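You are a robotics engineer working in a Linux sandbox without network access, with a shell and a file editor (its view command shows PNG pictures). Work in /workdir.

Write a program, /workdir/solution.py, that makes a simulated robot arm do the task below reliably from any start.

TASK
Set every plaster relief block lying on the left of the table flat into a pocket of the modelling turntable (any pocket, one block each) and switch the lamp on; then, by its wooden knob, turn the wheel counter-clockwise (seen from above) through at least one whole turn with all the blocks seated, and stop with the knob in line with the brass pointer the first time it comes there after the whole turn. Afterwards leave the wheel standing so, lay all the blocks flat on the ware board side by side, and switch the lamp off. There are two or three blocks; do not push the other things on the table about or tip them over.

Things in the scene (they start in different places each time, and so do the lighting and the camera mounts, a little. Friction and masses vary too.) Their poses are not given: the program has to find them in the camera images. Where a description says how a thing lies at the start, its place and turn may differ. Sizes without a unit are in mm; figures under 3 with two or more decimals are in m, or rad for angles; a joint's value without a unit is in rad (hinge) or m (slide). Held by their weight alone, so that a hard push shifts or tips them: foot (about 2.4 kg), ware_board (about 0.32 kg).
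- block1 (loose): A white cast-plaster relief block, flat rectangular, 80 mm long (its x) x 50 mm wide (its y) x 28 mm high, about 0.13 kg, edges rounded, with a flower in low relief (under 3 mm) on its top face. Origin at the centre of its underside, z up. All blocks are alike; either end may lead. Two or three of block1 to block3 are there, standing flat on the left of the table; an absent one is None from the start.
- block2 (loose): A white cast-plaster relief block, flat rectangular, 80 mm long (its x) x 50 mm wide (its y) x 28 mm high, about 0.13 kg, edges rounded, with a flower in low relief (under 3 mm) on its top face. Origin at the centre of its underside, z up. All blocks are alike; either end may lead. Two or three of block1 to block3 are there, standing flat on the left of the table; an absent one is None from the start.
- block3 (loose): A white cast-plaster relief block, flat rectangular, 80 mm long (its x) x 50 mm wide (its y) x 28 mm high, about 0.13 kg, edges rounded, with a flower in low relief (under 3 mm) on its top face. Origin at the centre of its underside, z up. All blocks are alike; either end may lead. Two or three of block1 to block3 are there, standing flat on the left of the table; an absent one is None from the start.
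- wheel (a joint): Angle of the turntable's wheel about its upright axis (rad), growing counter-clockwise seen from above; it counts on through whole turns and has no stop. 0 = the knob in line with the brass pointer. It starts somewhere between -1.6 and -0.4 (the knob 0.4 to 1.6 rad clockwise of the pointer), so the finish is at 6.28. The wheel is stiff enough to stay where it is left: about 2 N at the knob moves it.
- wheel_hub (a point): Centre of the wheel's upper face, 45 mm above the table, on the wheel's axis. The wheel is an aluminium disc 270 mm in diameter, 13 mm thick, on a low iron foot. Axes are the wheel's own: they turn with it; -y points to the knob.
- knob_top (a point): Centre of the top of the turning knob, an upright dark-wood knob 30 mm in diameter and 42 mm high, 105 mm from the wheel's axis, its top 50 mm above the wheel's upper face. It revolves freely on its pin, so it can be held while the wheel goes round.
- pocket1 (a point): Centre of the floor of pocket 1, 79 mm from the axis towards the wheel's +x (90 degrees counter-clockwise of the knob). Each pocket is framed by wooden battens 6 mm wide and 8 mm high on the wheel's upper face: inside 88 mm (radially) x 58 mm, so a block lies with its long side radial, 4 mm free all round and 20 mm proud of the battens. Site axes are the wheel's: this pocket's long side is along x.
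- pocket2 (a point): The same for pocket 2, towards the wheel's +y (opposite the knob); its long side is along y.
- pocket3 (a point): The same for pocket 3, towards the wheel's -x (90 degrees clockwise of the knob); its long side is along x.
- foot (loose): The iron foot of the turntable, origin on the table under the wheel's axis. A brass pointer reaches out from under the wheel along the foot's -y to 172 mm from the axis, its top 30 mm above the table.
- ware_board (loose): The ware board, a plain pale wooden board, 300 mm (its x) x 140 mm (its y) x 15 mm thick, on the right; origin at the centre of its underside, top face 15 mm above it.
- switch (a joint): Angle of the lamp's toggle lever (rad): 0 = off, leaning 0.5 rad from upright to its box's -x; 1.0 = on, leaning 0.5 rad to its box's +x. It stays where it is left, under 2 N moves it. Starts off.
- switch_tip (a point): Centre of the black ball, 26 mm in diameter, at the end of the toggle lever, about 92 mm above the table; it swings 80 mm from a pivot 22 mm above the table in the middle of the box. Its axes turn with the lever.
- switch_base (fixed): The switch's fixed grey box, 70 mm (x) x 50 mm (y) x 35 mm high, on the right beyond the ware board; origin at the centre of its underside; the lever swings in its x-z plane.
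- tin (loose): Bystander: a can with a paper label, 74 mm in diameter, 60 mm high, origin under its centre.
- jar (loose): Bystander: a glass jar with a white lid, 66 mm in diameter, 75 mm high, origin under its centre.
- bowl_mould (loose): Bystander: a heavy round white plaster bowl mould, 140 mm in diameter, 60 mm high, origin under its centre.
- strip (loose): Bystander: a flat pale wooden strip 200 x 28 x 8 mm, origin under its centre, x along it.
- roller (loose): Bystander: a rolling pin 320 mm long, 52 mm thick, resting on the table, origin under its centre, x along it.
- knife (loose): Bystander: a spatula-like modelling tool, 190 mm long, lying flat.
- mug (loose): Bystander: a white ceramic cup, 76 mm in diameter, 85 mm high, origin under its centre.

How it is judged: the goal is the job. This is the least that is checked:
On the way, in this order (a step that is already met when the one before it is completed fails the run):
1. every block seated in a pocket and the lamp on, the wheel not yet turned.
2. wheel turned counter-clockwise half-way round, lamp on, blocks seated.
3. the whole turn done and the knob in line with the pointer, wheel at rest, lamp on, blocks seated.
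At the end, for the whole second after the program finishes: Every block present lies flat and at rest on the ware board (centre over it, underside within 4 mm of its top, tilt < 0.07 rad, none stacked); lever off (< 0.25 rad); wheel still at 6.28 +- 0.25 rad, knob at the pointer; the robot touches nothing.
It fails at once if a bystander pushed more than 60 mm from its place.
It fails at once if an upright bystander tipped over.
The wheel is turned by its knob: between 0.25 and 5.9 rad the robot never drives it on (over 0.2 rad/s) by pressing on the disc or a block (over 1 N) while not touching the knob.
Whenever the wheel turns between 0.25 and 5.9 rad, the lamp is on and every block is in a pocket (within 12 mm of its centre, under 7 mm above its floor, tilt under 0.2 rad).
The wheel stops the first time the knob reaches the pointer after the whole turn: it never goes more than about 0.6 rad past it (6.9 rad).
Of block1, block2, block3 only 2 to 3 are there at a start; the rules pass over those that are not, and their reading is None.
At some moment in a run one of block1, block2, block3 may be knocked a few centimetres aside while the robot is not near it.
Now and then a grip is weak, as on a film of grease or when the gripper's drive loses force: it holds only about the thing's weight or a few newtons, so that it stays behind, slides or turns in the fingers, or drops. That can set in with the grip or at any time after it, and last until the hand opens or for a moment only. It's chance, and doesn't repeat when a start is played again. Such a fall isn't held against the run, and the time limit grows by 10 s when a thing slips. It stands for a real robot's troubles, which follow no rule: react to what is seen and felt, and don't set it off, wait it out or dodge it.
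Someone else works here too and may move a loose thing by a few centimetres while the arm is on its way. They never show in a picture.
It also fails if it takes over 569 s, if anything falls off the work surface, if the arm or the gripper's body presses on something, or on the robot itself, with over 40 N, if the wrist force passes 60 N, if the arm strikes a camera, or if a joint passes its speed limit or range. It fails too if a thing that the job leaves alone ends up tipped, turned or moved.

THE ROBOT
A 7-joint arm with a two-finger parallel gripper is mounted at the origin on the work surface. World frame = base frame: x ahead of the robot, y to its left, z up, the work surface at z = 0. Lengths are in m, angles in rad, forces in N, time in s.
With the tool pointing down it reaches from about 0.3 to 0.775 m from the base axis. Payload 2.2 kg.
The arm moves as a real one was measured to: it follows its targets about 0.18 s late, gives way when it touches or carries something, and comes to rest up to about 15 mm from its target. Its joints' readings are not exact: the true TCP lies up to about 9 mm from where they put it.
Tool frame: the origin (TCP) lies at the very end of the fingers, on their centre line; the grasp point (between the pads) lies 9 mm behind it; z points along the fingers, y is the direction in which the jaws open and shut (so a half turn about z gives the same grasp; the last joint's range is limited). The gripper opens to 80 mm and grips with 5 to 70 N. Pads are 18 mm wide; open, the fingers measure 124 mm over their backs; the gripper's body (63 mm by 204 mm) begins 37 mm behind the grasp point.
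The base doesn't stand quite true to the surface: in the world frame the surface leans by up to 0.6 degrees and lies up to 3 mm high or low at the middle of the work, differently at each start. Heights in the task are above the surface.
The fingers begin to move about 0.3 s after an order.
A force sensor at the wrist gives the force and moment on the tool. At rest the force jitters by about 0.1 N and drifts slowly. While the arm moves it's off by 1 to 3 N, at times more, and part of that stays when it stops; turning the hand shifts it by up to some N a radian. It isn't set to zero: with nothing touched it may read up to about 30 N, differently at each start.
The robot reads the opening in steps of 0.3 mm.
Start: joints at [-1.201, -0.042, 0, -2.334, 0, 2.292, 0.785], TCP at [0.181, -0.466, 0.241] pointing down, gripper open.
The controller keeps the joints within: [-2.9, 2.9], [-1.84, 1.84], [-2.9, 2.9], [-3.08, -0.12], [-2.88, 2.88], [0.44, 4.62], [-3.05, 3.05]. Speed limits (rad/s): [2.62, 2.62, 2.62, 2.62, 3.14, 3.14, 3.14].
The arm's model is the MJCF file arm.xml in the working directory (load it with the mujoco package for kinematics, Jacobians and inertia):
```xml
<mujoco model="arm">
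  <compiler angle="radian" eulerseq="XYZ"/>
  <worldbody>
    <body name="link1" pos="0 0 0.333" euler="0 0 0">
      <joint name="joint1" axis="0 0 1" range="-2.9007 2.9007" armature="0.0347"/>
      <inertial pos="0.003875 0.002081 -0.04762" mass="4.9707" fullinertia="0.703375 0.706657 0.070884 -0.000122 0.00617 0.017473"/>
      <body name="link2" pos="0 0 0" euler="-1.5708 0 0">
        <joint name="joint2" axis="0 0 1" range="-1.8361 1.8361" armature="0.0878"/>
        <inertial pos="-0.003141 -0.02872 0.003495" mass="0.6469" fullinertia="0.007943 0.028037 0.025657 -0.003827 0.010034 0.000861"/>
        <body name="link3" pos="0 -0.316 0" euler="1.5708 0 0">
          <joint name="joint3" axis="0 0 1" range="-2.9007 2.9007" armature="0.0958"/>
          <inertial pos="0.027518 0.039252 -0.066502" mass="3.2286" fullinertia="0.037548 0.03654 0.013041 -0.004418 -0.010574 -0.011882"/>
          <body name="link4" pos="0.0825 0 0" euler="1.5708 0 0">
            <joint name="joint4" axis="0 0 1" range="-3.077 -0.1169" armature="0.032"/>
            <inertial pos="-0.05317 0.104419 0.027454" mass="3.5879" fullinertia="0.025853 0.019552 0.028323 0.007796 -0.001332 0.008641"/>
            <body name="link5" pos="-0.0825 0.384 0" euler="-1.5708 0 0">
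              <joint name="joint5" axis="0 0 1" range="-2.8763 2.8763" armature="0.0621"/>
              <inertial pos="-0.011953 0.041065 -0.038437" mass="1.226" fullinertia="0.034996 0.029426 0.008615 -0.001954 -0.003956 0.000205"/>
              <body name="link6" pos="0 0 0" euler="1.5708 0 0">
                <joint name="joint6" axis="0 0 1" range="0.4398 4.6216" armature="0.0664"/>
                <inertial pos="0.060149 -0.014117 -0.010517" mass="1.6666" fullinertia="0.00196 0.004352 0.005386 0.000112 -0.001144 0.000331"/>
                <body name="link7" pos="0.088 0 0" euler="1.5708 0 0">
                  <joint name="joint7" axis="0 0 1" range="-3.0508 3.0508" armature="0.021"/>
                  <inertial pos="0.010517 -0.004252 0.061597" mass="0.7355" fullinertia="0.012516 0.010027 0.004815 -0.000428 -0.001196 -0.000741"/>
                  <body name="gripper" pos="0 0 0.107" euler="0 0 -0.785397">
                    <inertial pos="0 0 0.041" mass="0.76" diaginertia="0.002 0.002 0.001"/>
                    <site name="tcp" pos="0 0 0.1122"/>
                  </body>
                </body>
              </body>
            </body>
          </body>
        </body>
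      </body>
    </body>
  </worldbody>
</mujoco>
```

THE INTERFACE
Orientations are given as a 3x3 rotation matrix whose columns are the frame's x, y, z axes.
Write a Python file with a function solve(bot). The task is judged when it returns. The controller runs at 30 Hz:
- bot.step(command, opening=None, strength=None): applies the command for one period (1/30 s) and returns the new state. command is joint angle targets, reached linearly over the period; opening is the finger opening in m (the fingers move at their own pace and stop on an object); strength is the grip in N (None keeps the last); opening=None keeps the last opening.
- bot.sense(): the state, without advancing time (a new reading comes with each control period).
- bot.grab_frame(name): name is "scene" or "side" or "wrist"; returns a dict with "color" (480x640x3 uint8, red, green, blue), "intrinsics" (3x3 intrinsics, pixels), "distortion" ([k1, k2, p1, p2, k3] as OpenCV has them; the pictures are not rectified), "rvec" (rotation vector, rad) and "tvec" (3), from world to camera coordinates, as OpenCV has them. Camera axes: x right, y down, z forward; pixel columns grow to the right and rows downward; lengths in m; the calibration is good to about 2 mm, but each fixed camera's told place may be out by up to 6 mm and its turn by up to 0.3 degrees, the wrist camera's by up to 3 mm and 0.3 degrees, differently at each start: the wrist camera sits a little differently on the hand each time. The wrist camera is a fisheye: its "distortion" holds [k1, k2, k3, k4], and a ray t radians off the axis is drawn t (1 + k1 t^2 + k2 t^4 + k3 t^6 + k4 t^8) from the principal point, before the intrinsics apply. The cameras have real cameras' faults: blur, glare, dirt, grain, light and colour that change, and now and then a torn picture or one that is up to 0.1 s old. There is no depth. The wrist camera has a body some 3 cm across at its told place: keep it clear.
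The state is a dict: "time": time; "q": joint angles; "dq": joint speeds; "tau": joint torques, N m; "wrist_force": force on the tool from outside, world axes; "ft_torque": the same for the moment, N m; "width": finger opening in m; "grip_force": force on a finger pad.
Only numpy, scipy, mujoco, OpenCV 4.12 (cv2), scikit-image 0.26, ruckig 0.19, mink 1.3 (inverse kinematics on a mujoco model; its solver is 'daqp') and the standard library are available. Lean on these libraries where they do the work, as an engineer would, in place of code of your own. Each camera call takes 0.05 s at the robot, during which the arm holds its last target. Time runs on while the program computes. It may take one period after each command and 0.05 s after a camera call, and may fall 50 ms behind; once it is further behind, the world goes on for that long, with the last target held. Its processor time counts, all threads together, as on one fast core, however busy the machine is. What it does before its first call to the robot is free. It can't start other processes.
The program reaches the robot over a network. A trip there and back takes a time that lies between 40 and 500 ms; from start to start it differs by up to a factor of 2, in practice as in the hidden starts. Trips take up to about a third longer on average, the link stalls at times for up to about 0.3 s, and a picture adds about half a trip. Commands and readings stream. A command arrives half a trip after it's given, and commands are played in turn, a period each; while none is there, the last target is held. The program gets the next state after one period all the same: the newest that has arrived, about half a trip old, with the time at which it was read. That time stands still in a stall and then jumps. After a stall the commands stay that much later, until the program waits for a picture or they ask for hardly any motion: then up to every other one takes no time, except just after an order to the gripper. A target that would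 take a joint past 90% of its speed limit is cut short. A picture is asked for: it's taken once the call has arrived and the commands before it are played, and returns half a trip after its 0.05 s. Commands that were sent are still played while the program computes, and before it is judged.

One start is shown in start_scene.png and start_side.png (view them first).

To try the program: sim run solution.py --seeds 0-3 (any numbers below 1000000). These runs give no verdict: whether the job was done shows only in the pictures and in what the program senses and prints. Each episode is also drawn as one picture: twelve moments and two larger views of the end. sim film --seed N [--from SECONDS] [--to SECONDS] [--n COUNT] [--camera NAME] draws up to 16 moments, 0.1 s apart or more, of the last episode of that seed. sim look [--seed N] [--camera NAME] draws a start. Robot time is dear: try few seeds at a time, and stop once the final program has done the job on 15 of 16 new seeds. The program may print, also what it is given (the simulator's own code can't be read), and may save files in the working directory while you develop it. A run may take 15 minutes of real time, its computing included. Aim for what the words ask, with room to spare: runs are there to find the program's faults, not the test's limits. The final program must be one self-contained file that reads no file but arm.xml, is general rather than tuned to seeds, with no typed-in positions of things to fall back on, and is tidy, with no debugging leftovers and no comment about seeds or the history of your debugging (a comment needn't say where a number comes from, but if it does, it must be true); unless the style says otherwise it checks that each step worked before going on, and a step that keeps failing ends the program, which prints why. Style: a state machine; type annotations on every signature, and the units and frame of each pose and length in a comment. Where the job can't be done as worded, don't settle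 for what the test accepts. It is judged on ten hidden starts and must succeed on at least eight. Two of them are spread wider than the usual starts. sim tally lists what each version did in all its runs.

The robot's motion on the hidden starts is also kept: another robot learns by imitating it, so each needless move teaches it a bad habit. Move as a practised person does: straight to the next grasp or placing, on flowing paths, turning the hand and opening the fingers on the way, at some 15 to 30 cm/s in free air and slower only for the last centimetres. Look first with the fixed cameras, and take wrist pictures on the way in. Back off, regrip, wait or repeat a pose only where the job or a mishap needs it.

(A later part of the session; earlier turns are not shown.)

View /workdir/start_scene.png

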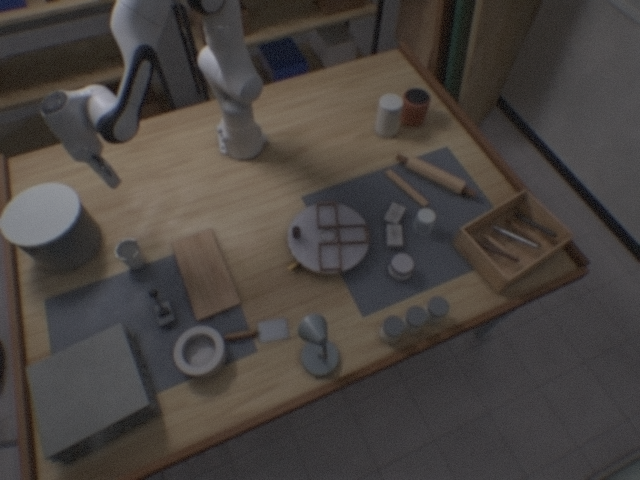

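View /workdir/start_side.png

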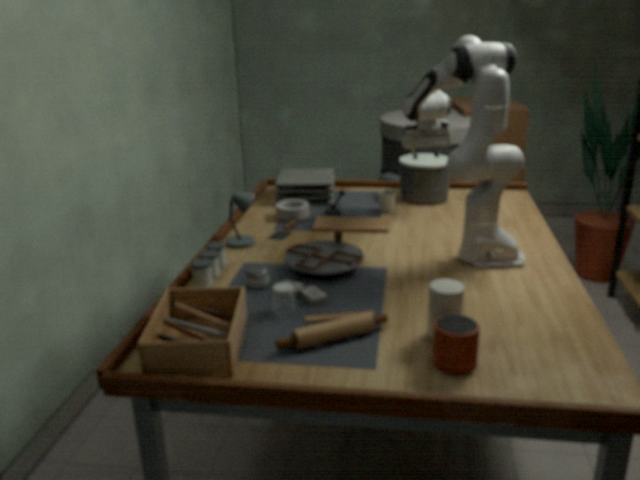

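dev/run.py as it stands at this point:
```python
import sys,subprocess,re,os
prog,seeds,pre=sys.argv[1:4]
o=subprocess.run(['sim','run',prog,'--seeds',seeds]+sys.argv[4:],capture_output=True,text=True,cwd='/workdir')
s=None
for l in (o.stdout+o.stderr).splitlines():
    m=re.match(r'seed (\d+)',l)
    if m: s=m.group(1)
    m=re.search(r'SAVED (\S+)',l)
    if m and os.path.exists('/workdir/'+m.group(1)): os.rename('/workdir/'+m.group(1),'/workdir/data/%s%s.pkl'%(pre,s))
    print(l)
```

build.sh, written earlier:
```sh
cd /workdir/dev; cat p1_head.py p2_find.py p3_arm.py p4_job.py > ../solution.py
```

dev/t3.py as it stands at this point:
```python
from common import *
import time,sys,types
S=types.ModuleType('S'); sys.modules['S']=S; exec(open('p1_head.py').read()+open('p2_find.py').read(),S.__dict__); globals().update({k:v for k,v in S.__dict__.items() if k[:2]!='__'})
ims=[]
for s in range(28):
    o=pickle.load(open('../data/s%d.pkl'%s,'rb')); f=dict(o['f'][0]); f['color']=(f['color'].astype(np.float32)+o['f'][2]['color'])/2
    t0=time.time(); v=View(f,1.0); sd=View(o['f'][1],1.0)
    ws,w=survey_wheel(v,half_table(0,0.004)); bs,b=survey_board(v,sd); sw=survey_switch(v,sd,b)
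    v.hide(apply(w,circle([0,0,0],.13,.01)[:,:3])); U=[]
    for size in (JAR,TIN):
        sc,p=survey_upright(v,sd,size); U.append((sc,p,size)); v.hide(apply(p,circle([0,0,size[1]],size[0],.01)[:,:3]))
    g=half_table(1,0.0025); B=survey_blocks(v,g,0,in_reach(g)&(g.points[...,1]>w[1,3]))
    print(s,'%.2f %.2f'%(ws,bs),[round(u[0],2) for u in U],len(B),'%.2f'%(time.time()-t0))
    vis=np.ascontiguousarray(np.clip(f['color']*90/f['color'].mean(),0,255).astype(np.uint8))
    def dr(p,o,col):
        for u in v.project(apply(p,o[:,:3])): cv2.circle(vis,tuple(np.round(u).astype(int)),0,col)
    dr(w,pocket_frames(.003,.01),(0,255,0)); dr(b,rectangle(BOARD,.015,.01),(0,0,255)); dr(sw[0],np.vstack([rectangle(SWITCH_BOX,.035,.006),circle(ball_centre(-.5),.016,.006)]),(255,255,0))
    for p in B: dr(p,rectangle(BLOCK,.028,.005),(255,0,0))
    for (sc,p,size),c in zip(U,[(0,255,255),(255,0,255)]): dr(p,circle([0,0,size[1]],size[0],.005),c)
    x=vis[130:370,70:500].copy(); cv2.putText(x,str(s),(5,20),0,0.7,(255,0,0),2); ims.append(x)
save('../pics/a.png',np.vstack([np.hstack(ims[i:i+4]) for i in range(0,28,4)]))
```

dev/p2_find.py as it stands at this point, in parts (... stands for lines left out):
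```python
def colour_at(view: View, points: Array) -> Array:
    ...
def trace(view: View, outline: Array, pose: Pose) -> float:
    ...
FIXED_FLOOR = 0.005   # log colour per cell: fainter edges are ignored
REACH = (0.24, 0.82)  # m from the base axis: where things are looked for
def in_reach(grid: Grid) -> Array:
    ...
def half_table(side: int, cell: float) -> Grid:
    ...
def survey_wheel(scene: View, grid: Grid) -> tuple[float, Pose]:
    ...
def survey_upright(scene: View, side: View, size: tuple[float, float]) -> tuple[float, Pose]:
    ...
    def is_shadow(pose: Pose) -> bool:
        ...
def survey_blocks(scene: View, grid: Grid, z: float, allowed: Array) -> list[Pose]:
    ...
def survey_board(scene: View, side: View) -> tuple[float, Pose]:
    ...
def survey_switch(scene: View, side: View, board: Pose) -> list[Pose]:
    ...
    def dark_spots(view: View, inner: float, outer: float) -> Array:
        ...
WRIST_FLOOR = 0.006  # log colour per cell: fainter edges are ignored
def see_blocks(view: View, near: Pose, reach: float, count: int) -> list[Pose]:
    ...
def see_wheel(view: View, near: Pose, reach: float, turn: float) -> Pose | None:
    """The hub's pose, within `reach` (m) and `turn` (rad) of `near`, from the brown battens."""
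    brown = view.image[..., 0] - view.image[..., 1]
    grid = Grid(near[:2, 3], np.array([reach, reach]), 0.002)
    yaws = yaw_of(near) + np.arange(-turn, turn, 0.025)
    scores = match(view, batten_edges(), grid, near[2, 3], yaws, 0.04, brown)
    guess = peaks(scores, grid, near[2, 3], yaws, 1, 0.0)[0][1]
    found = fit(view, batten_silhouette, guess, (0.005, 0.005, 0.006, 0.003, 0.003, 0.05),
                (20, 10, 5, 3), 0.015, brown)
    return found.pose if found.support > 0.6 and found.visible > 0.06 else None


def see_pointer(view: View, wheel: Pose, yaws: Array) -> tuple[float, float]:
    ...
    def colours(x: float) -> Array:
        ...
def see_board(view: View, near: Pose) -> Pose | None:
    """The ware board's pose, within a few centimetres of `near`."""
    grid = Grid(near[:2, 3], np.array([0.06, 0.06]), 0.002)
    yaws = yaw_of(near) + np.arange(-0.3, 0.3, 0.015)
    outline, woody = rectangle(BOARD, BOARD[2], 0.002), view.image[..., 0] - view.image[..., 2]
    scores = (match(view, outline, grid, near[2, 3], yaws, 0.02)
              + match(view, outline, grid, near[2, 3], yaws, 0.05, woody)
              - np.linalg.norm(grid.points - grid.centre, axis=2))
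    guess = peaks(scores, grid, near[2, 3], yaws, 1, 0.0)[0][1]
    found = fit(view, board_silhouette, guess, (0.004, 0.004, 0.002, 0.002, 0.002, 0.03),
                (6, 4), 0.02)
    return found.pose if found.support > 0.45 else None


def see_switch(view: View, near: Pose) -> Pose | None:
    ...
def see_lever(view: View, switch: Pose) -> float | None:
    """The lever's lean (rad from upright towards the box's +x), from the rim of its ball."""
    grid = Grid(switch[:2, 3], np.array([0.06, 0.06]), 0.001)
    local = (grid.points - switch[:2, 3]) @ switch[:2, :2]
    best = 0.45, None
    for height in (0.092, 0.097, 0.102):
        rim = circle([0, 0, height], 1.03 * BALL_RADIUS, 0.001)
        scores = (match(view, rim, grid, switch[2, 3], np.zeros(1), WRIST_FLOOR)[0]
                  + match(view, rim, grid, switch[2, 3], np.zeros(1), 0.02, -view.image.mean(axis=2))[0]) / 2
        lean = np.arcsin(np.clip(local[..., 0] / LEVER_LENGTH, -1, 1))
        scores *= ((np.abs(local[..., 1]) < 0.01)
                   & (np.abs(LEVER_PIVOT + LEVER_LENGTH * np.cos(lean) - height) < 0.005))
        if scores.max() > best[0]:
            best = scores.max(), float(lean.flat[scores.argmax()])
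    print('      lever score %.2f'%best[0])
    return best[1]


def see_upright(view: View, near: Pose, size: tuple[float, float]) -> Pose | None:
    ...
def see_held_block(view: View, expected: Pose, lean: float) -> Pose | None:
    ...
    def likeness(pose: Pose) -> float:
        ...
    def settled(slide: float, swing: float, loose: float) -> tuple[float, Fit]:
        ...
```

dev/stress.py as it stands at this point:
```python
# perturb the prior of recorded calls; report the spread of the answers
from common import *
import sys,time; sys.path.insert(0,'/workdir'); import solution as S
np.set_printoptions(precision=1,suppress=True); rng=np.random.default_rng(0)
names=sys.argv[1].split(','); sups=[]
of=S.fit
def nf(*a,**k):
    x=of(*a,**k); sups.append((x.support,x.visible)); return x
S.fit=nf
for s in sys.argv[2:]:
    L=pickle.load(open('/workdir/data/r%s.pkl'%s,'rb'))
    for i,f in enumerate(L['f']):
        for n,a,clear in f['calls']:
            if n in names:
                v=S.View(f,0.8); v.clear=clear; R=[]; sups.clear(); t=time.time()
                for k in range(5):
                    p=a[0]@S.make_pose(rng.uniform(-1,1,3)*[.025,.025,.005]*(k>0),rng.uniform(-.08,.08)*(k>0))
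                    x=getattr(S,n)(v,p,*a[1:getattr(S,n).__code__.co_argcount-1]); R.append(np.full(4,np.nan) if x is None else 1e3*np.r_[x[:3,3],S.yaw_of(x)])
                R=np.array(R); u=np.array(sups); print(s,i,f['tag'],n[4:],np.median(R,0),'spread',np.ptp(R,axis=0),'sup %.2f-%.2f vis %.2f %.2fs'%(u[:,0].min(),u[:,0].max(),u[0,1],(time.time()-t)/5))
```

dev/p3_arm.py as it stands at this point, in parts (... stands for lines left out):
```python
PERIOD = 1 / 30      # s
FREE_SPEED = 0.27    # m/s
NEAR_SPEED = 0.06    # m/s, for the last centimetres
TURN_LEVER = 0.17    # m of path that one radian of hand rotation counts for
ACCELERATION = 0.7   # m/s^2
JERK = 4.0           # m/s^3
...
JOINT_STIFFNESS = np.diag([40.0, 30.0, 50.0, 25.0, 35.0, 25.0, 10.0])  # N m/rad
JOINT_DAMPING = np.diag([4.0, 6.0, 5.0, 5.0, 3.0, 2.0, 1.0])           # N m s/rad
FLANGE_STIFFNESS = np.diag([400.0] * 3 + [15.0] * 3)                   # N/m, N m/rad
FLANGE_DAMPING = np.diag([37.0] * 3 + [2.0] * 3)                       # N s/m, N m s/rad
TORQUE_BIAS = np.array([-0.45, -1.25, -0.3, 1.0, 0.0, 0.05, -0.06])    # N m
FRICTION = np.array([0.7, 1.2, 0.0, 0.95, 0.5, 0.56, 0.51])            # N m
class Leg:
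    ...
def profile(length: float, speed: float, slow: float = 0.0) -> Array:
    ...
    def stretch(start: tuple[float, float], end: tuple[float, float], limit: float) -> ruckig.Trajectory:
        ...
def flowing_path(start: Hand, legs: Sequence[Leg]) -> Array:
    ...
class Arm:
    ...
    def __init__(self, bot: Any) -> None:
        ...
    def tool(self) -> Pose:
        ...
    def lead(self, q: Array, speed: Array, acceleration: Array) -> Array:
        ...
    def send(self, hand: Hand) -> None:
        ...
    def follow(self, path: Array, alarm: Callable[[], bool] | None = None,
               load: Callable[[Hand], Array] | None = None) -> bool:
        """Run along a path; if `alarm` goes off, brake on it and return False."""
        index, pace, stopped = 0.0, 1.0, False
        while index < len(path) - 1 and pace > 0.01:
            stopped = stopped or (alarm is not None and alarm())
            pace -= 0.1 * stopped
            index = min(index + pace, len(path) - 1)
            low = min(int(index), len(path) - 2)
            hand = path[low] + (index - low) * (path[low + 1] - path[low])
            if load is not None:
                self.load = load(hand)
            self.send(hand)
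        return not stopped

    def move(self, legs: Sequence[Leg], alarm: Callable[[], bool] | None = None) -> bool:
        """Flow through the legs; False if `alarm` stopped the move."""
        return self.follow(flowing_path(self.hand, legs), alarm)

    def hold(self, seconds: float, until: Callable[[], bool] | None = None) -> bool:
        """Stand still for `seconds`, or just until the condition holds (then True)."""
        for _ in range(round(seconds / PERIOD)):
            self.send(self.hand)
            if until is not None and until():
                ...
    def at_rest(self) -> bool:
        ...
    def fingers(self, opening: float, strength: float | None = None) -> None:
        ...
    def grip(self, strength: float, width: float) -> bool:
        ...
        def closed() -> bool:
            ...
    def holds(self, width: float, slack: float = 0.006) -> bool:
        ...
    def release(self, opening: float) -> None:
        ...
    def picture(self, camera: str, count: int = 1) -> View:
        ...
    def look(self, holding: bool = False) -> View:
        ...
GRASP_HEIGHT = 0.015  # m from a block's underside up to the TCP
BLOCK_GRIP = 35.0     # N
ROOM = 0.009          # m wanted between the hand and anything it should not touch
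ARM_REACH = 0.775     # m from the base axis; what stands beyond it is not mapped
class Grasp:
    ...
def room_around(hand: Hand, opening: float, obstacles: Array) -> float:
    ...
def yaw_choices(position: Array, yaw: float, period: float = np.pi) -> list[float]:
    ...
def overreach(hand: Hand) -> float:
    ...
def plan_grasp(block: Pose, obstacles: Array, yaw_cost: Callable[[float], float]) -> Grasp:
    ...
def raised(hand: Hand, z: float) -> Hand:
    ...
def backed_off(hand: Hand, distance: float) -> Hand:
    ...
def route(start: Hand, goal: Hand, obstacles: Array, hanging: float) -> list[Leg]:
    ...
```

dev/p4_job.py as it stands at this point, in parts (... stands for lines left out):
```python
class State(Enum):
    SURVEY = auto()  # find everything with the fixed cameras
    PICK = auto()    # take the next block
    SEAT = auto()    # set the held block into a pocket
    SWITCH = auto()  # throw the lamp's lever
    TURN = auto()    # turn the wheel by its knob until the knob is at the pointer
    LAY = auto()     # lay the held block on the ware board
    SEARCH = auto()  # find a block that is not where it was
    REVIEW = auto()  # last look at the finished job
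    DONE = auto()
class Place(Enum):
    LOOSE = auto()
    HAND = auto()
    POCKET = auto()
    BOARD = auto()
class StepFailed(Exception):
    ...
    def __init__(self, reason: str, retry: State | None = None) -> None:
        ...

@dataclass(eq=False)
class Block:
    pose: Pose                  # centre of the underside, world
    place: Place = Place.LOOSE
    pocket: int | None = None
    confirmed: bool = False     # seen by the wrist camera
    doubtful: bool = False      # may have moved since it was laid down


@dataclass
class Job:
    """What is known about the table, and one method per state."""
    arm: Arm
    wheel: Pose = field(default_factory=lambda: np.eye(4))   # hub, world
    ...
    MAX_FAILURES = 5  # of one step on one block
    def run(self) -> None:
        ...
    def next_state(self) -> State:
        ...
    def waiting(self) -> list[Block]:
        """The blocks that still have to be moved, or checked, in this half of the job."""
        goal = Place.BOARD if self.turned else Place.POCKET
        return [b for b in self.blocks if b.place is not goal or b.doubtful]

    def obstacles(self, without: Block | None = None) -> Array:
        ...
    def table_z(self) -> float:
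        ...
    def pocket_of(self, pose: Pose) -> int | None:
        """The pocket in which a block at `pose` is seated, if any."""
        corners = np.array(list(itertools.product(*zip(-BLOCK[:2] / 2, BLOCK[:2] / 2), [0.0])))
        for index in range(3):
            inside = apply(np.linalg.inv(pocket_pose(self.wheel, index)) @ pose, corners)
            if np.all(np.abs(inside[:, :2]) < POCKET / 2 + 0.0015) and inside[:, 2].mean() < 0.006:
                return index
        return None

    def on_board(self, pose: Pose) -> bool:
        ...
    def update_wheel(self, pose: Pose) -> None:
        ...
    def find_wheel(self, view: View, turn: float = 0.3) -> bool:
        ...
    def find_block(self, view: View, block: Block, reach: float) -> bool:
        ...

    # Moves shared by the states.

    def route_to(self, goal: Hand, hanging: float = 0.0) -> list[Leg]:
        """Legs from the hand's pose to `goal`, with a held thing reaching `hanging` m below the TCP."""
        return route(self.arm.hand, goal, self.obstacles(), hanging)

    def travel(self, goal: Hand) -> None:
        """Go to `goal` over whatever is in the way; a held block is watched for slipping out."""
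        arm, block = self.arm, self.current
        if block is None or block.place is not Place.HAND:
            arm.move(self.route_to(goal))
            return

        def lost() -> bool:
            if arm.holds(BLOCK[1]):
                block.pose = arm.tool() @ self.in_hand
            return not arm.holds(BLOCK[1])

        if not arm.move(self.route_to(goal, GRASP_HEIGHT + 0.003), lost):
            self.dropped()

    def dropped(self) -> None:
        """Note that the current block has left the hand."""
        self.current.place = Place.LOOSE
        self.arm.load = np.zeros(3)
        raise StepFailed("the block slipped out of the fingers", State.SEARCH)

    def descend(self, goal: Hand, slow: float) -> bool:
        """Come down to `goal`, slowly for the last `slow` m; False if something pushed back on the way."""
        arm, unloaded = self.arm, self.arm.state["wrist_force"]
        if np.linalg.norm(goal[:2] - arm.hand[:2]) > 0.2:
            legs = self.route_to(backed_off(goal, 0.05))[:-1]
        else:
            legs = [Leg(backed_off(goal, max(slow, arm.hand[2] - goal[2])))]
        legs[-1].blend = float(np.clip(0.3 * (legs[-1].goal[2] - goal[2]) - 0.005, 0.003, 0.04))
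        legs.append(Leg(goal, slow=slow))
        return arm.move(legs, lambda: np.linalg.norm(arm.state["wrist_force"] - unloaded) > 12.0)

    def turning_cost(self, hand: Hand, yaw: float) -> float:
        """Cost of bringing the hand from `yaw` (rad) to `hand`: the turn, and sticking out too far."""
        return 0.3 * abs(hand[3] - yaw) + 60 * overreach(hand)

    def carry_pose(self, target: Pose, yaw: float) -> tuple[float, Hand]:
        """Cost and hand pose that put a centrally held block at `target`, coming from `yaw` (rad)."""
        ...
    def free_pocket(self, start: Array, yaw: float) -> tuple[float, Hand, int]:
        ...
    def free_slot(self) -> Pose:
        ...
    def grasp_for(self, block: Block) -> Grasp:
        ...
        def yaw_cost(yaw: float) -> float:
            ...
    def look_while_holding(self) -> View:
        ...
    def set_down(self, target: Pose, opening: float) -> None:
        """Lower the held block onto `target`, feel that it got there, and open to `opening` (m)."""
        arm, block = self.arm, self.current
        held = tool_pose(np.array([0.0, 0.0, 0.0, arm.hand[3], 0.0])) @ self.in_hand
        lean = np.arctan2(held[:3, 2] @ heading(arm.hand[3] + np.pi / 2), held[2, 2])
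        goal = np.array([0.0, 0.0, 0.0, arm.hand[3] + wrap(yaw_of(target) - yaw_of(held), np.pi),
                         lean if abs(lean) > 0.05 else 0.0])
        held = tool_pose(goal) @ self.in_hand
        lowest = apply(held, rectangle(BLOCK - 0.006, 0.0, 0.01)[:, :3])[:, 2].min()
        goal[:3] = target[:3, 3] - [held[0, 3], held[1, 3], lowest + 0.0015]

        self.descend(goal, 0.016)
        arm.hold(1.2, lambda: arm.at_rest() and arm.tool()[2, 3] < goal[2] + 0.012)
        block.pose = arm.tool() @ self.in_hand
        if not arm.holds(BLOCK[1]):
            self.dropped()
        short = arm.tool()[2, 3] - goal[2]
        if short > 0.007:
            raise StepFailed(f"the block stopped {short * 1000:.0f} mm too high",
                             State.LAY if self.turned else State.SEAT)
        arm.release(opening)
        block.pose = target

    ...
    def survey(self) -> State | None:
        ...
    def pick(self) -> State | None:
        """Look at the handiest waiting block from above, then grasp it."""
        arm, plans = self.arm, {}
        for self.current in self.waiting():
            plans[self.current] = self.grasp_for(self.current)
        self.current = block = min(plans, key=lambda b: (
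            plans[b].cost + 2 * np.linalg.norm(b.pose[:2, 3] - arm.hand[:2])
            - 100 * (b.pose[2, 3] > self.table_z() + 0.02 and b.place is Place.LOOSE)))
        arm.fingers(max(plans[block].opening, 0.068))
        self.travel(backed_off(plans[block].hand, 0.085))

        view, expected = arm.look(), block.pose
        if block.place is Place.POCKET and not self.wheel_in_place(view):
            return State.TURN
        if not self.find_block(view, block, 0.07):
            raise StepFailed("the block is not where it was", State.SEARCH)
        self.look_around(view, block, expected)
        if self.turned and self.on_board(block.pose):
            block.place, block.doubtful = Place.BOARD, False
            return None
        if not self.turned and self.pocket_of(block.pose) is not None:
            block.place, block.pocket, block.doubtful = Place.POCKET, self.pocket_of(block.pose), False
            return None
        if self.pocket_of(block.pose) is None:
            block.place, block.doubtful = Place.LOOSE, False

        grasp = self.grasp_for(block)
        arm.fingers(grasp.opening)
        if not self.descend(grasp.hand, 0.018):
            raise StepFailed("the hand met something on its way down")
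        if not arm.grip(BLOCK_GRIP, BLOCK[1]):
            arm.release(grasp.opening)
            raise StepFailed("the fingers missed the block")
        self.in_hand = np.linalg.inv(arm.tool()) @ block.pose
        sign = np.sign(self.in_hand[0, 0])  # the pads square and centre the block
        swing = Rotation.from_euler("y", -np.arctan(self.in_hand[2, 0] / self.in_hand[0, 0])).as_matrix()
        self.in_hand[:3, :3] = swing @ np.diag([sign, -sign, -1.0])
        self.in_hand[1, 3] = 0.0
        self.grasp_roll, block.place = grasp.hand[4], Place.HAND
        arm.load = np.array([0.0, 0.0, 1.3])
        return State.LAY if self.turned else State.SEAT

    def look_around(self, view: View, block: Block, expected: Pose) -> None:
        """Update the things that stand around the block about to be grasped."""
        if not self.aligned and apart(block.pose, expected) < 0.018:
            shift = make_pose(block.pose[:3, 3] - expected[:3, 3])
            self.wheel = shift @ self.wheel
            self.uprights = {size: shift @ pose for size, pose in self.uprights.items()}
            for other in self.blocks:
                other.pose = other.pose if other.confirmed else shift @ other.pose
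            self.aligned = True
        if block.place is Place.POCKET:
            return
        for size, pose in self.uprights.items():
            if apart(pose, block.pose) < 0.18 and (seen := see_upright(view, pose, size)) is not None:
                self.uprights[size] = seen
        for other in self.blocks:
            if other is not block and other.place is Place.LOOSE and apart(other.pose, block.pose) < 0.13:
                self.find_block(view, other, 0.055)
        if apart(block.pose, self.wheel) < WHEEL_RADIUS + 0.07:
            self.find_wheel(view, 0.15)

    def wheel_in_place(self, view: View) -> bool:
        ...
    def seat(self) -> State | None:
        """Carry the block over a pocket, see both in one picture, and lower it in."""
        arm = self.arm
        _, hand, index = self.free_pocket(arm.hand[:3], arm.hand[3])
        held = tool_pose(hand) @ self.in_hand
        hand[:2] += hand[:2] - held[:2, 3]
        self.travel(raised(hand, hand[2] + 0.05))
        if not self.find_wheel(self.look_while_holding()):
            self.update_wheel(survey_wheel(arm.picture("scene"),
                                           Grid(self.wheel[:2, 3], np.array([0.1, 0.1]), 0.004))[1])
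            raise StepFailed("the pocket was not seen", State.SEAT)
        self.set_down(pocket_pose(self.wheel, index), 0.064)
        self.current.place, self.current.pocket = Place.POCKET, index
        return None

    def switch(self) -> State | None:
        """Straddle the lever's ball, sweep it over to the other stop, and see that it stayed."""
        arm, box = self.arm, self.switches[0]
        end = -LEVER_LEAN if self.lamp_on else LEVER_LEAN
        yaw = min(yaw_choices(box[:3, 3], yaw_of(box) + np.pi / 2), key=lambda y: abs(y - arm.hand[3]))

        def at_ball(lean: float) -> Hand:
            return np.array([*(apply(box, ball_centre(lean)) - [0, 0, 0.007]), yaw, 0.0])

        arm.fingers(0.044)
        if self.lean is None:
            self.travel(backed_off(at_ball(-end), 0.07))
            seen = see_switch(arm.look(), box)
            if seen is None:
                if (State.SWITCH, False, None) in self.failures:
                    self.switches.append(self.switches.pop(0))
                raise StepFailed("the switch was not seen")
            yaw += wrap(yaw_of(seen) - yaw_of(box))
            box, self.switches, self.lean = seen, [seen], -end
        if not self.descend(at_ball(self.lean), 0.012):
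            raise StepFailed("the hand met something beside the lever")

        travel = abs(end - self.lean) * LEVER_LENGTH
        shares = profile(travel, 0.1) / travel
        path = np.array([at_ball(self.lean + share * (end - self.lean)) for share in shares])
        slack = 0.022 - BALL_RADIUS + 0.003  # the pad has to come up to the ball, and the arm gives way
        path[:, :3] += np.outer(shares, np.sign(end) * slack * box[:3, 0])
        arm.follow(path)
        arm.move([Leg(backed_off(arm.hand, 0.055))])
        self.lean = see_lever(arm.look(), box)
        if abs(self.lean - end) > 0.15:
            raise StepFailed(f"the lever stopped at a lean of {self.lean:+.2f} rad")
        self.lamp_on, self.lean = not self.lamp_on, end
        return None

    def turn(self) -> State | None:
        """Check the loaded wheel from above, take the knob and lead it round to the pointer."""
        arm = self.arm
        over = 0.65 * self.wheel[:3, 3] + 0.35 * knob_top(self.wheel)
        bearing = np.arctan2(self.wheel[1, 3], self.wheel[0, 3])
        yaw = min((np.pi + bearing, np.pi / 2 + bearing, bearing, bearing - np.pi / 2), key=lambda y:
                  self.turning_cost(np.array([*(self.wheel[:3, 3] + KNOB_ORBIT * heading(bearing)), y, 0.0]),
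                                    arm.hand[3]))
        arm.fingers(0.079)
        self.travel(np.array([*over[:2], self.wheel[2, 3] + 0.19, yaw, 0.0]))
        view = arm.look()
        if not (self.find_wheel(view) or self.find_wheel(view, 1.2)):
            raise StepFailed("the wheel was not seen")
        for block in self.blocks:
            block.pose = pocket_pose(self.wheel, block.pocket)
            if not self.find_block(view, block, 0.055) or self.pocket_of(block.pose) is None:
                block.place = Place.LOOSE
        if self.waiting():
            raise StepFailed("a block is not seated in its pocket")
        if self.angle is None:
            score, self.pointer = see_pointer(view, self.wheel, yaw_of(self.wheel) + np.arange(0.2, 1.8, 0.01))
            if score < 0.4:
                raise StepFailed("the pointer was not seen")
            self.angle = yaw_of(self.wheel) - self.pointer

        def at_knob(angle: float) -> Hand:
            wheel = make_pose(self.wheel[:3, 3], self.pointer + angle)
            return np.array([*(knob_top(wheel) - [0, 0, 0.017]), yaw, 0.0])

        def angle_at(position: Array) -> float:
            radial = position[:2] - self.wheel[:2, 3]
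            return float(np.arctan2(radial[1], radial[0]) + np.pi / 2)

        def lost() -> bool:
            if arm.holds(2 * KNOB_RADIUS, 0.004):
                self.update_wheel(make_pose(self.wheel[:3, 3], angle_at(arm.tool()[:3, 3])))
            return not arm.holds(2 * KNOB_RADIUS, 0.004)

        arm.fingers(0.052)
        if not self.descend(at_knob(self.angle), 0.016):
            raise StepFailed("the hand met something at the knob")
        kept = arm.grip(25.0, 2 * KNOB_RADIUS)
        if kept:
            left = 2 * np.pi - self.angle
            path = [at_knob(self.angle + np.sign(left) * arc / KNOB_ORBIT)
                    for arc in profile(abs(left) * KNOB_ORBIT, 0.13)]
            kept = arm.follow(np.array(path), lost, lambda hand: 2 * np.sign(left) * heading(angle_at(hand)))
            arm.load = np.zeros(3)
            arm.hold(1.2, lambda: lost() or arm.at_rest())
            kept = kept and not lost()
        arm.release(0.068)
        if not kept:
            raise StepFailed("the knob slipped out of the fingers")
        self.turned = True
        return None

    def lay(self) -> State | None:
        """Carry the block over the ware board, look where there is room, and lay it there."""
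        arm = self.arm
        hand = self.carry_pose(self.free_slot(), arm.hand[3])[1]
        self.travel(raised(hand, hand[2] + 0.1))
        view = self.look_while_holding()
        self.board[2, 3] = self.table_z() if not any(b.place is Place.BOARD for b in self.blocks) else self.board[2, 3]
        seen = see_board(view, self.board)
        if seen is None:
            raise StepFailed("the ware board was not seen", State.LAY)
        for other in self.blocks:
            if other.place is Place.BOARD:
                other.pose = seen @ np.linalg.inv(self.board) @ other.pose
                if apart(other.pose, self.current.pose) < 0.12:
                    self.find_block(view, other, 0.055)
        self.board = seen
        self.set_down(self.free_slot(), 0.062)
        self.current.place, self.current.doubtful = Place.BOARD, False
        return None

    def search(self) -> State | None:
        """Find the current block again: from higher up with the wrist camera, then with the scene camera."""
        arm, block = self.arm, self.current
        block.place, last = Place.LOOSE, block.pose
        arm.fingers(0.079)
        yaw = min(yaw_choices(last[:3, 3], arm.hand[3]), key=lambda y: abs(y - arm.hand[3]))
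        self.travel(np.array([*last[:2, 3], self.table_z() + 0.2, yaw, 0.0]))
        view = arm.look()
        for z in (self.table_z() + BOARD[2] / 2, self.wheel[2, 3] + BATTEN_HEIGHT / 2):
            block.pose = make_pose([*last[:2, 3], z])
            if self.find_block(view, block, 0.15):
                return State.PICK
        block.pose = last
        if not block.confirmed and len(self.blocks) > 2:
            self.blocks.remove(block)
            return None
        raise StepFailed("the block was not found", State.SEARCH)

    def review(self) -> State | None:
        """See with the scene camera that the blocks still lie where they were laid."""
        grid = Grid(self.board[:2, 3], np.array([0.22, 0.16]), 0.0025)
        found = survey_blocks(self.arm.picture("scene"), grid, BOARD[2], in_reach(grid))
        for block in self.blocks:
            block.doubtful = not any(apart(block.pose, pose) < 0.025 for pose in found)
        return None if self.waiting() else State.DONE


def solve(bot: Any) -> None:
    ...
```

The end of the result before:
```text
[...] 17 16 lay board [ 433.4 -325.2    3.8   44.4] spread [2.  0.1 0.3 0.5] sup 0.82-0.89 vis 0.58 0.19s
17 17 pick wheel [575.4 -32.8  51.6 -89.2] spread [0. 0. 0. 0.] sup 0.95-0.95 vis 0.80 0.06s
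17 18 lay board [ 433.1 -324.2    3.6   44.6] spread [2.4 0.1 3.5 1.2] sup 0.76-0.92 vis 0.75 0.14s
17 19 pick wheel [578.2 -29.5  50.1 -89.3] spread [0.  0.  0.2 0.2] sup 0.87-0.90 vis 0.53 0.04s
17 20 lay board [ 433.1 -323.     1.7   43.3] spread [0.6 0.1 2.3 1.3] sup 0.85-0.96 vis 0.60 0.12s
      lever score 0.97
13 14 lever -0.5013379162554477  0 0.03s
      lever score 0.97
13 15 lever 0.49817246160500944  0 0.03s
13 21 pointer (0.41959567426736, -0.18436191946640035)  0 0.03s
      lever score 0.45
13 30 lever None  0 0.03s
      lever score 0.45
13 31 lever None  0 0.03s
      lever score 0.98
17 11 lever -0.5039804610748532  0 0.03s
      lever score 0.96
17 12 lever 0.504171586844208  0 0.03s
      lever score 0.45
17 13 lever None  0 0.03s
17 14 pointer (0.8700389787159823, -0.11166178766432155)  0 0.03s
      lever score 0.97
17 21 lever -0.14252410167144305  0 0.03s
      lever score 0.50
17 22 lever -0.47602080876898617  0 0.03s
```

```bash
cd /workdir/dev; python - <<'E'
s=open('p2_find.py').read()
s=s.replace('''    guess = peaks(scores, grid, near[2, 3], yaws, 1, 0.0)[0][1]
    found = fit(view, batten_silhouette, guess, (0.005, 0.005, 0.006, 0.003, 0.003, 0.05),
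                (20, 10, 5, 3), 0.015, brown)
''','''    found = max((fit(view, batten_silhouette, guess, (0.005, 0.005, 0.006, 0.003, 0.003, 0.05),
                     (24, 12, 5, 3), 0.015, brown)
                 for _, guess in peaks(scores, grid, near[2, 3], yaws, 3, 0.012)),
                key=lambda f: f.support ** 2 * f.visible)
''').replace("near[2, 3], yaws, 0.04, brown)","near[2, 3], yaws, 0.015,\n                   cv2.GaussianBlur(brown, (0, 0), 4.0))").replace("    print('      lever score %.2f'%best[0])\n","")
open('p2_find.py','w').write(s)
s=open('stress.py').read().replace("[.025,.025,.005]","[.025,.025,.007]").replace("range(5)","range(8)").replace("u[:,0].min(),u[:,0].max()","np.median(u[:,0]),u[:,0].max()").replace("/5)","/8)")
open('stress.py','w').write(s)
E
sh build.sh;python stress.py see_wheel 13 17 | cut -c1-130; python show.py 13 16 19 21 -q
```

View /workdir/pics/a.png

```text
13 3 pick wheel [  553.2     3.8    52.6 -1672.8] spread [ 2.7  0.1  1.2 19.5] sup 0.99-1.00 vis 0.15 0.05s
13 4 seat wheel [  552.7     2.9    53.1 -1686.3] spread [0.  0.  0.1 0.4] sup 0.66-0.93 vis 0.39 0.06s
13 6 seat wheel [  552.9     3.     53.  -1688.8] spread [0.  0.1 0.1 1.1] sup 0.54-0.88 vis 0.35 0.07s
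13 7 seat wheel [  552.6     2.9    53.1 -1692.6] spread [0.  0.  0.1 0.1] sup 0.53-0.89 vis 0.43 0.09s
13 9 seat wheel [  556.3     3.6    48.  -1707.8] spread [ 0.1  1.8  1.7 15.3] sup 0.41-0.92 vis 0.21 0.09s
13 11 seat wheel [  556.9     3.3    50.2 -1689.2] spread [0.  0.  0.1 0.4] sup 0.49-0.91 vis 0.43 0.08s
13 13 seat wheel [  556.8     3.8    50.6 -1692.8] spread [0.1 0.1 0.5 0.4] sup 0.61-0.88 vis 0.32 0.08s
13 16 turn wheel [  557.8     3.7    53.  -1694.6] spread [0.1 0.  0.3 0.3] sup 0.45-0.94 vis 0.63 0.09s
13 17 pick wheel [  553.9     4.6    49.4 -1691. ] spread [0.  0.  0.1 0.1] sup 0.46-0.87 vis 0.63 0.08s
13 18 seat wheel [  553.5     4.5    48.2 -1694. ] spread [0. 0. 0. 0.] sup 0.65-0.92 vis 0.55 0.09s
13 19 turn wheel [  552.9     3.     52.  -1689.4] spread [0.3 0.1 0.6 0.8] sup 0.69-0.85 vis 0.70 0.09s
13 20 pick wheel [  556.4     5.4    50.3 -1695.3] spread [0.  0.2 0.3 0.2] sup 0.42-0.94 vis 0.47 0.06s
13 21 turn wheel [  557.7     4.1    53.8 -1694.2] spread [0.1 0.4 0.7 0.1] sup 0.97-0.98 vis 0.76 0.07s
13 22 pick wheel [ 558.5    1.4   49.9 -181.3] spread [0.1 0.4 0.3 0.3] sup 0.91-0.92 vis 0.43 0.09s
13 24 pick wheel [ 558.7    1.    49.6 -179.4] spread [0.  0.2 0.1 0.1] sup 0.40-0.76 vis 0.56 0.08s
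13 26 pick wheel [ 555.7    1.2   51.6 -181. ] spread [1.8 0.2 1.8 8.8] sup 0.48-0.94 vis 0.47 0.09s
13 28 pick wheel [ 556.1    1.3   49.4 -178.3] spread [0.  0.  0.1 0.2] sup 0.63-0.99 vis 0.73 0.07s
17 4 seat wheel [  574.7   -24.8    52.  -1450.1] spread [0.2 0.1 0.2 1.5] sup 0.95-0.97 vis 0.14 0.05s
17 6 seat wheel [  575.    -26.1    53.3 -1453.2] spread [0.  0.  0.1 0.2] sup 0.63-0.87 vis 0.37 0.06s
17 10 seat wheel [  572.9   -29.     51.3 -1451.1] spread [0.  0.1 0.1 0.3] sup 0.62-0.85 vis 0.51 0.07s
17 14 turn wheel [  581.4   -30.1    53.2 -1452.6] spread [0.  0.  0.2 0.1] sup 0.52-0.84 vis 0.60 0.10s
17 15 pick wheel [579.3 -30.1  51.1 -87.3] spread [0.1 0.  0.1 0.5] sup 0.47-0.94 vis 0.62 0.09s
17 17 pick wheel [575.4 -32.8  51.6 -89.2] spread [0.  0.  0.1 0. ] sup 0.87-0.96 vis 0.80 0.09s
17 19 pick wheel [578.3 -29.5  50.2 -89.3] spread [0.2 0.  0.3 0.3] sup 0.80-0.91 vis 0.53 0.07s
```

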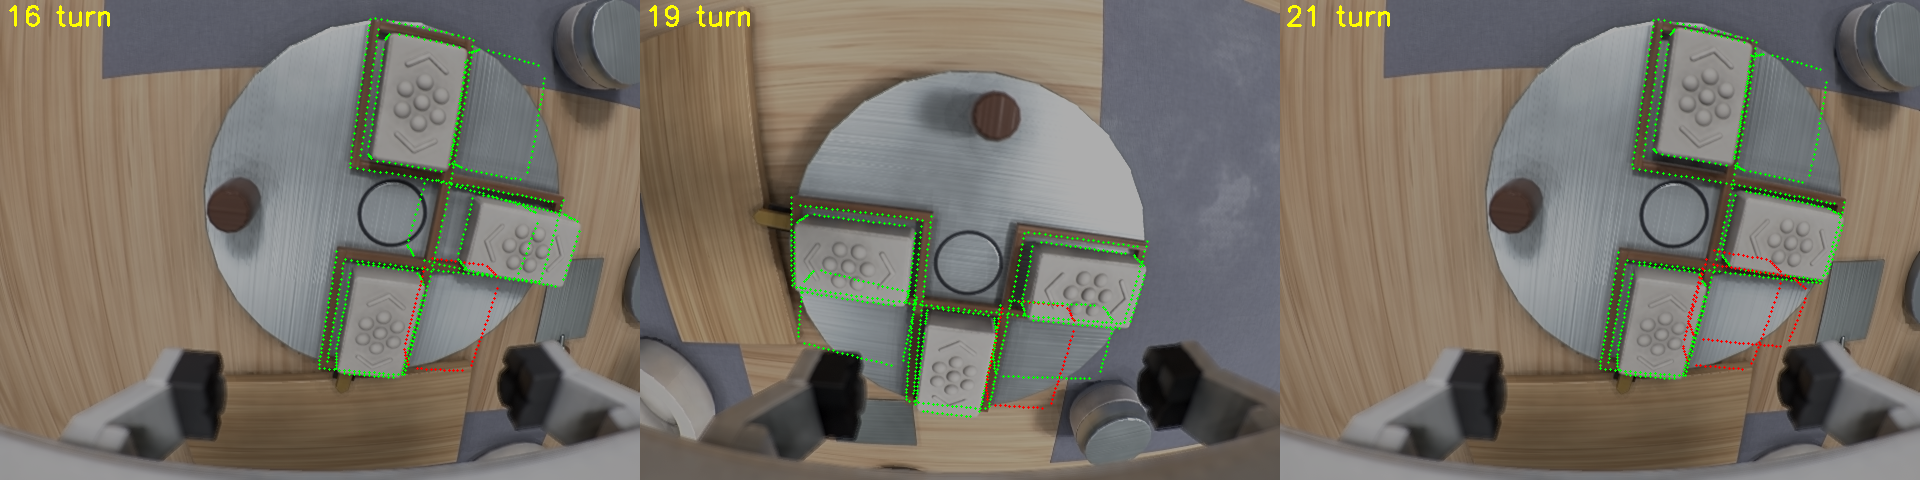

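```bash
cd /workdir/dev; python - <<'E'
def rep(s,a,b):
    assert a in s,a
    return s.replace(a,b)
s=open('p3_arm.py').read()
s=rep(s,'''    def move(self, legs: Sequence[Leg], alarm: Callable[[], bool] | None = None) -> bool:
        """Flow through the legs; False if `alarm` stopped the move."""
        return self.follow(flowing_path(self.hand, legs), alarm)
''','''    def move(self, legs: Sequence[Leg], alarm: Callable[[], bool] | None = None,
             opening: float | None = None) -> bool:
        """Flow through the legs; False if `alarm` stopped the move.

        The fingers go to `opening` (m) on the way, once they have risen clear of where they were.
        """
        path = flowing_path(self.hand, legs)
        rise = np.minimum(path[:, 2].max() - path[0, 2], 0.02)
        clear = int(np.argmax(path[:, 2] - path[0, 2] >= rise)) if rise > 0.01 else 0
        if not self.follow(path[:clear + 1], alarm):
            return False
        if opening is not None:
            self.fingers(opening)
        return self.follow(path[clear:], alarm)
''')
# the alarm must be able to brake along the whole path, so order the fingers from inside one run
s=rep(s,'''        rise = np.minimum(path[:, 2].max() - path[0, 2], 0.02)
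        clear = int(np.argmax(path[:, 2] - path[0, 2] >= rise)) if rise > 0.01 else 0
        if not self.follow(path[:clear + 1], alarm):
            return False
        if opening is not None:
            self.fingers(opening)
        return self.follow(path[clear:], alarm)
''','''        clear = int(np.argmax(path[:, 2] > path[0, 2] + 0.02))

        def on_the_way(index: int) -> None:
            if opening is not None and index == clear:
                self.fingers(opening)

        return self.follow(path, alarm, on_the_way)
''')
s=rep(s,'''               load: Callable[[Hand], Array] | None = None) -> bool:
        """Run along a path; if `alarm` goes off, brake on it and return False."""''','''               each: Callable[[int], None] | None = None) -> bool:
        """Run along a path, calling `each` with the index; if `alarm` goes off, brake and return False."""''')
s=rep(s,'''            index = min(index + pace, len(path) - 1)
''','''            if each is not None:
                each(int(index))
            index = min(index + pace, len(path) - 1)
''')
s=rep(s,'''            hand = path[low] + (index - low) * (path[low + 1] - path[low])
            if load is not None:
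                self.load = load(hand)
            self.send(hand)
''','''            self.send(path[low] + (index - low) * (path[low + 1] - path[low]))
''')
open('p3_arm.py','w').write(s)

s=open('p4_job.py').read()
s=rep(s,'''    def travel(self, goal: Hand) -> None:
        """Go to `goal` over whatever is in the way; a held block is watched for slipping out."""
        arm, block = self.arm, self.current
        if block is None or block.place is not Place.HAND:
            arm.move(self.route_to(goal))
            return
''','''    def travel(self, goal: Hand, opening: float) -> None:
        """Take the empty hand to `goal` over whatever is in the way, opening to `opening` (m)."""
        self.arm.move(self.route_to(goal), opening=opening)

    def carry(self, goal: Hand) -> None:
        """Take the held block to `goal`, watching that it does not slip out."""
        arm, block = self.arm, self.current
''')
s=rep(s,"self.travel(raised(","self.carry(raised(")
s=rep(s,'''        """Note that the current block has left the hand."""
        self.current.place = Place.LOOSE
        self.arm.load = np.zeros(3)
        raise StepFailed("the block slipped out of the fingers", State.SEARCH)
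''','''        """Note that the current block has left the hand and should lie about below where it did."""
        block = self.current
        z = self.wheel[2, 3] if apart(block.pose, self.wheel) < WHEEL_RADIUS else self.table_z()
        block.pose, block.place = make_pose([*block.pose[:2, 3], z], yaw_of(block.pose)), Place.LOOSE
        block.urgent = True
        self.arm.load = np.zeros(3)
        raise StepFailed("the block slipped out of the fingers", State.PICK)
''')
s=rep(s,"    doubtful: bool = False      # may have moved since it was laid down\n","    urgent: bool = False        # dropped or out of place: to be dealt with before the others\n")
s=rep(s,"if b.place is not goal or b.doubtful]","if b.place is not goal]")
s=rep(s,"- 100 * (b.pose[2, 3] > self.table_z() + 0.02 and b.place is Place.LOOSE)))","- 100 * b.urgent))")
s=rep(s,"block.place, block.doubtful = Place.BOARD, False","block.place = Place.BOARD")
s=rep(s,"block.place, block.pocket, block.doubtful = Place.POCKET, self.pocket_of(block.pose), False","block.place, block.pocket = Place.POCKET, self.pocket_of(block.pose)")
s=rep(s,'''        if self.pocket_of(block.pose) is None:
            block.place, block.doubtful = Place.LOOSE, False
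''','''        block.pocket = self.pocket_of(block.pose)
        block.place = Place.LOOSE if block.pocket is None else Place.POCKET
''')
s=rep(s,"self.current.place, self.current.doubtful = Place.BOARD, False","self.current.place = Place.BOARD")
s=rep(s,"            block.doubtful = not any(apart(block.pose, pose) < 0.025 for pose in found)","            if not any(apart(block.pose, pose) < 0.025 for pose in found):\n                block.place = Place.LOOSE")
s=rep(s,"        block.pose = target\n","        block.pose, block.urgent = target, False\n")
a=s.index('    def descend(self'); b=s.index('    def turning_cost')
s=s[:a]+'''    def descend(self, goal: Hand, slow: float, opening: float | None = None) -> bool:
        """Come down to `goal`, slowly for the last `slow` m; False if something pushed back on the way."""
        arm, unloaded = self.arm, self.arm.state["wrist_force"]
        height = arm.hand[2] - goal[2]
        if np.linalg.norm(goal[:2] - arm.hand[:2]) < height:
            legs = [Leg(backed_off(goal, height))]
        else:
            legs = self.route_to(backed_off(goal, 0.05))[:-1]
        legs[-1].blend = float(np.clip(0.5 * (legs[-1].goal[2] - goal[2]) - 0.02, 0.004, 0.07))
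        legs.append(Leg(goal, slow=slow))
        return arm.move(legs, lambda: np.linalg.norm(arm.state["wrist_force"] - unloaded) > 12.0, opening)

'''+s[b:]
s=rep(s,'''        arm.fingers(max(plans[block].opening, 0.068))
        self.travel(backed_off(plans[block].hand, 0.085))''','''        self.travel(backed_off(plans[block].hand, 0.085), plans[block].opening)''')
s=rep(s,'''        arm.fingers(grasp.opening)
        if not self.descend(grasp.hand, 0.018):''','''        if not self.descend(grasp.hand, 0.018, grasp.opening):''')
s=rep(s,'''        if not self.aligned and apart(block.pose, expected) < 0.018:
            shift = make_pose(block.pose[:3, 3] - expected[:3, 3])
''','''        if not self.aligned:  # a large offset means that the block was moved, not that the survey is off
            offset = block.pose[:3, 3] - expected[:3, 3]
            shift = make_pose(offset if apart(block.pose, expected) < 0.018 else offset * [0, 0, 1])
''')
s=rep(s,'''        corners = np.array(list(itertools.product(*zip(-BLOCK[:2] / 2, BLOCK[:2] / 2), [0.0])))
        for index in range(3):
            inside = apply(np.linalg.inv(pocket_pose(self.wheel, index)) @ pose, corners)
            if np.all(np.abs(inside[:, :2]) < POCKET / 2 + 0.0015) and inside[:, 2].mean() < 0.006:
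                return index
''','''        for index in range(3):
            inside = np.linalg.inv(pocket_pose(self.wheel, index)) @ pose
            if (np.abs(inside[:3, 3]).max() < 0.006 and abs(wrap(yaw_of(inside), np.pi)) < 0.13
                    and tilt_of(inside) < 0.07):
                return index
''')
s=rep(s,'''        yaw = min(yaw_choices(box[:3, 3], yaw_of(box) + np.pi / 2), key=lambda y: abs(y - arm.hand[3]))
''','''        yaw = min(yaw_choices(box[:3, 3], yaw_of(box) + np.pi / 2),
                  key=lambda y: abs(y - arm.hand[3]) + (0 if self.lamp_on else abs(y - self.knob_yaw(y))))
''')
s=rep(s,'''        arm.fingers(0.044)
        if self.lean is None:
            self.travel(backed_off(at_ball(-end), 0.07))''','''        if self.lean is None:
            self.travel(backed_off(at_ball(-end), 0.07), 0.044)''')
s=rep(s,"self.descend(at_ball(self.lean), 0.012)","self.descend(at_ball(self.lean), 0.012, 0.044)")
s=rep(s,"travel = abs(end - self.lean) * LEVER_LENGTH","travel = max(0.01, abs(end - self.lean) * LEVER_LENGTH)")
s=rep(s,'''        self.lean = see_lever(arm.look(), box)
        if abs''','''        lean = see_lever(arm.look(), box)
        if lean is None and (lean := see_lever(arm.look(), box)) is None:
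            raise StepFailed("the lever's ball was not seen")
        self.lean = lean
        if abs''')
a=s.index('        over = 0.65'); b=s.index('        view = arm.look()\n        if not (self.find_wheel(view) or')
s=s[:a]+'''        yaw = self.knob_yaw(arm.hand[3])
        pointer_side = heading(yaw_of(self.wheel) - np.pi / 2 + 1.0 if self.pointer is None
                               else self.pointer - np.pi / 2)
        over = self.wheel[:3, 3] + 0.045 * pointer_side + 0.02 * heading(yaw) + [0, 0, 0.2]
        self.travel(np.array([*over, yaw, 0.0]), 0.068)
'''+s[b:]
s=rep(s,'''    def turning_cost(''','''    def knob_yaw(self, yaw: float) -> float:
        """The hand's yaw (rad) for the knob, coming from `yaw`: its long body across the line to the base."""
        bearing = float(np.arctan2(self.wheel[1, 3], self.wheel[0, 3]))
        farthest = self.wheel[:3, 3] + KNOB_ORBIT * heading(bearing)
        return min((bearing, bearing + np.pi),
                   key=lambda y: self.turning_cost(np.array([*farthest, y, 0.0]), yaw))

    def turning_cost(''')
s=rep(s,'''        arm.fingers(0.052)
        if not self.descend(at_knob(self.angle), 0.016):''','''        if not self.descend(at_knob(self.angle), 0.016, 0.052):''')
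s=rep(s,'''            kept = arm.follow(np.array(path), lost, lambda hand: 2 * np.sign(left) * heading(angle_at(hand)))
''','''
            def push(index: int) -> None:
                arm.load = 2.0 * np.sign(left) * heading(angle_at(path[index]))

            kept = arm.follow(np.array(path), lost, push)
''')
s=rep(s,'''        arm.fingers(0.079)
        yaw = min(yaw_choices(last''','''        yaw = min(yaw_choices(last''')
s=rep(s,"self.table_z() + 0.2, yaw, 0.0]))","self.table_z() + 0.2, yaw, 0.0]), 0.079)")
s=rep(s,'''                block.place = Place.LOOSE
        if self.waiting():''','''                block.place, block.urgent = Place.LOOSE, True
        if self.waiting():''')
s=rep(s,'''        self.board[2, 3] = self.table_z() if not any(b.place is Place.BOARD for b in self.blocks) else self.board[2, 3]
        seen = see_board(view, self.board)
''','''        laid = [b for b in self.blocks if b.place is Place.BOARD]
        if not laid:
            self.board[2, 3] = (self.table_z() + self.switches[0][2, 3]) / 2
        seen = see_board(view.without([apply(b.pose, BLOCK_CORNERS) for b in laid]), self.board)
''')
s=rep(s,'''        for other in self.blocks:
            if other.place is Place.BOARD:
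                other.pose = seen @ np.linalg.inv(self.board) @ other.pose
                if apart(other.pose, self.current.pose) < 0.12:
                    self.find_block(view, other, 0.055)
''','''        for other in laid:
            other.pose = seen @ np.linalg.inv(self.board) @ other.pose
            if apart(other.pose, self.current.pose) < 0.12:
                self.find_block(view, other, 0.055)
''')
open('p4_job.py','w').write(s)
E
sh build.sh; python run.py dev/rec.py 7,14,20,26 r
```

```text
seed 7: ran (46.69 s, 2.25 s of it while the program computed)
  peaks (forces smoothed over 0.04 s; joint_speed as a share of its limit): {'wrist_N': 9.84, 'joint_speed': 0.66}; upsets: ['block1 knocked at 33.3 s']
  printed:
    37.7 s, TURN: the wheel was not seen
    39.1 s, TURN: the wheel was not seen
    40.3 s, TURN: the wheel was not seen
    41.7 s, TURN: the wheel was not seen
    43.0 s, TURN: the wheel was not seen
    Giving up: TURN keeps failing (the wheel was not seen).
    SAVED data/tmp_1799219873342747483.pkl
seed 14: ran (100.66 s, 1.57 s of it while the program computed)
  peaks (forces smoothed over 0.04 s; joint_speed as a share of its limit): {'wrist_N': 11.81, 'joint_speed': 0.56}; upsets: ['block3 knocked at 64.2 s']
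  printed:
    Job done after 97.7 s.
    SAVED data/tmp_1799219931530168236.pkl
seed 20: ran (51.79 s, 1.92 s of it while the program computed)
  peaks (forces smoothed over 0.04 s; joint_speed as a share of its limit): {'wrist_N': 8.48, 'joint_speed': 0.41}; upsets: ['block1 was moved 26 mm at 5.5 s']
  printed:
    34.6 s, SEAT: the block stopped 10 mm too high
    38.2 s, SEAT: the block stopped 11 mm too high
    41.7 s, SEAT: the block stopped 11 mm too high
    45.4 s, SEAT: the block stopped 12 mm too high
    48.9 s, SEAT: the block stopped 12 mm too high
    Giving up: SEAT keeps failing (the block stopped 12 mm too high).
    SAVED data/tmp_1799219880421506707.pkl
seed 26: ran (80.83 s, 1.23 s of it while the program computed)
  peaks (forces smoothed over 0.04 s; joint_speed as a share of its limit): {'wrist_N': 9.28, 'joint_speed': 0.43}; upsets: ['block2 knocked at 60.2 s']
  printed:
    Job done after 77.6 s.
    SAVED data/tmp_1799219906551853634.pkl
seed 7 drawn, picture: /workdir/pics/film_37_7.png
seed 14 drawn, picture: /workdir/pics/film_37_14.png
seed 20 drawn, picture: /workdir/pics/film_37_20.png
seed 26 drawn, picture: /workdir/pics/film_37_26.png
4 run
```

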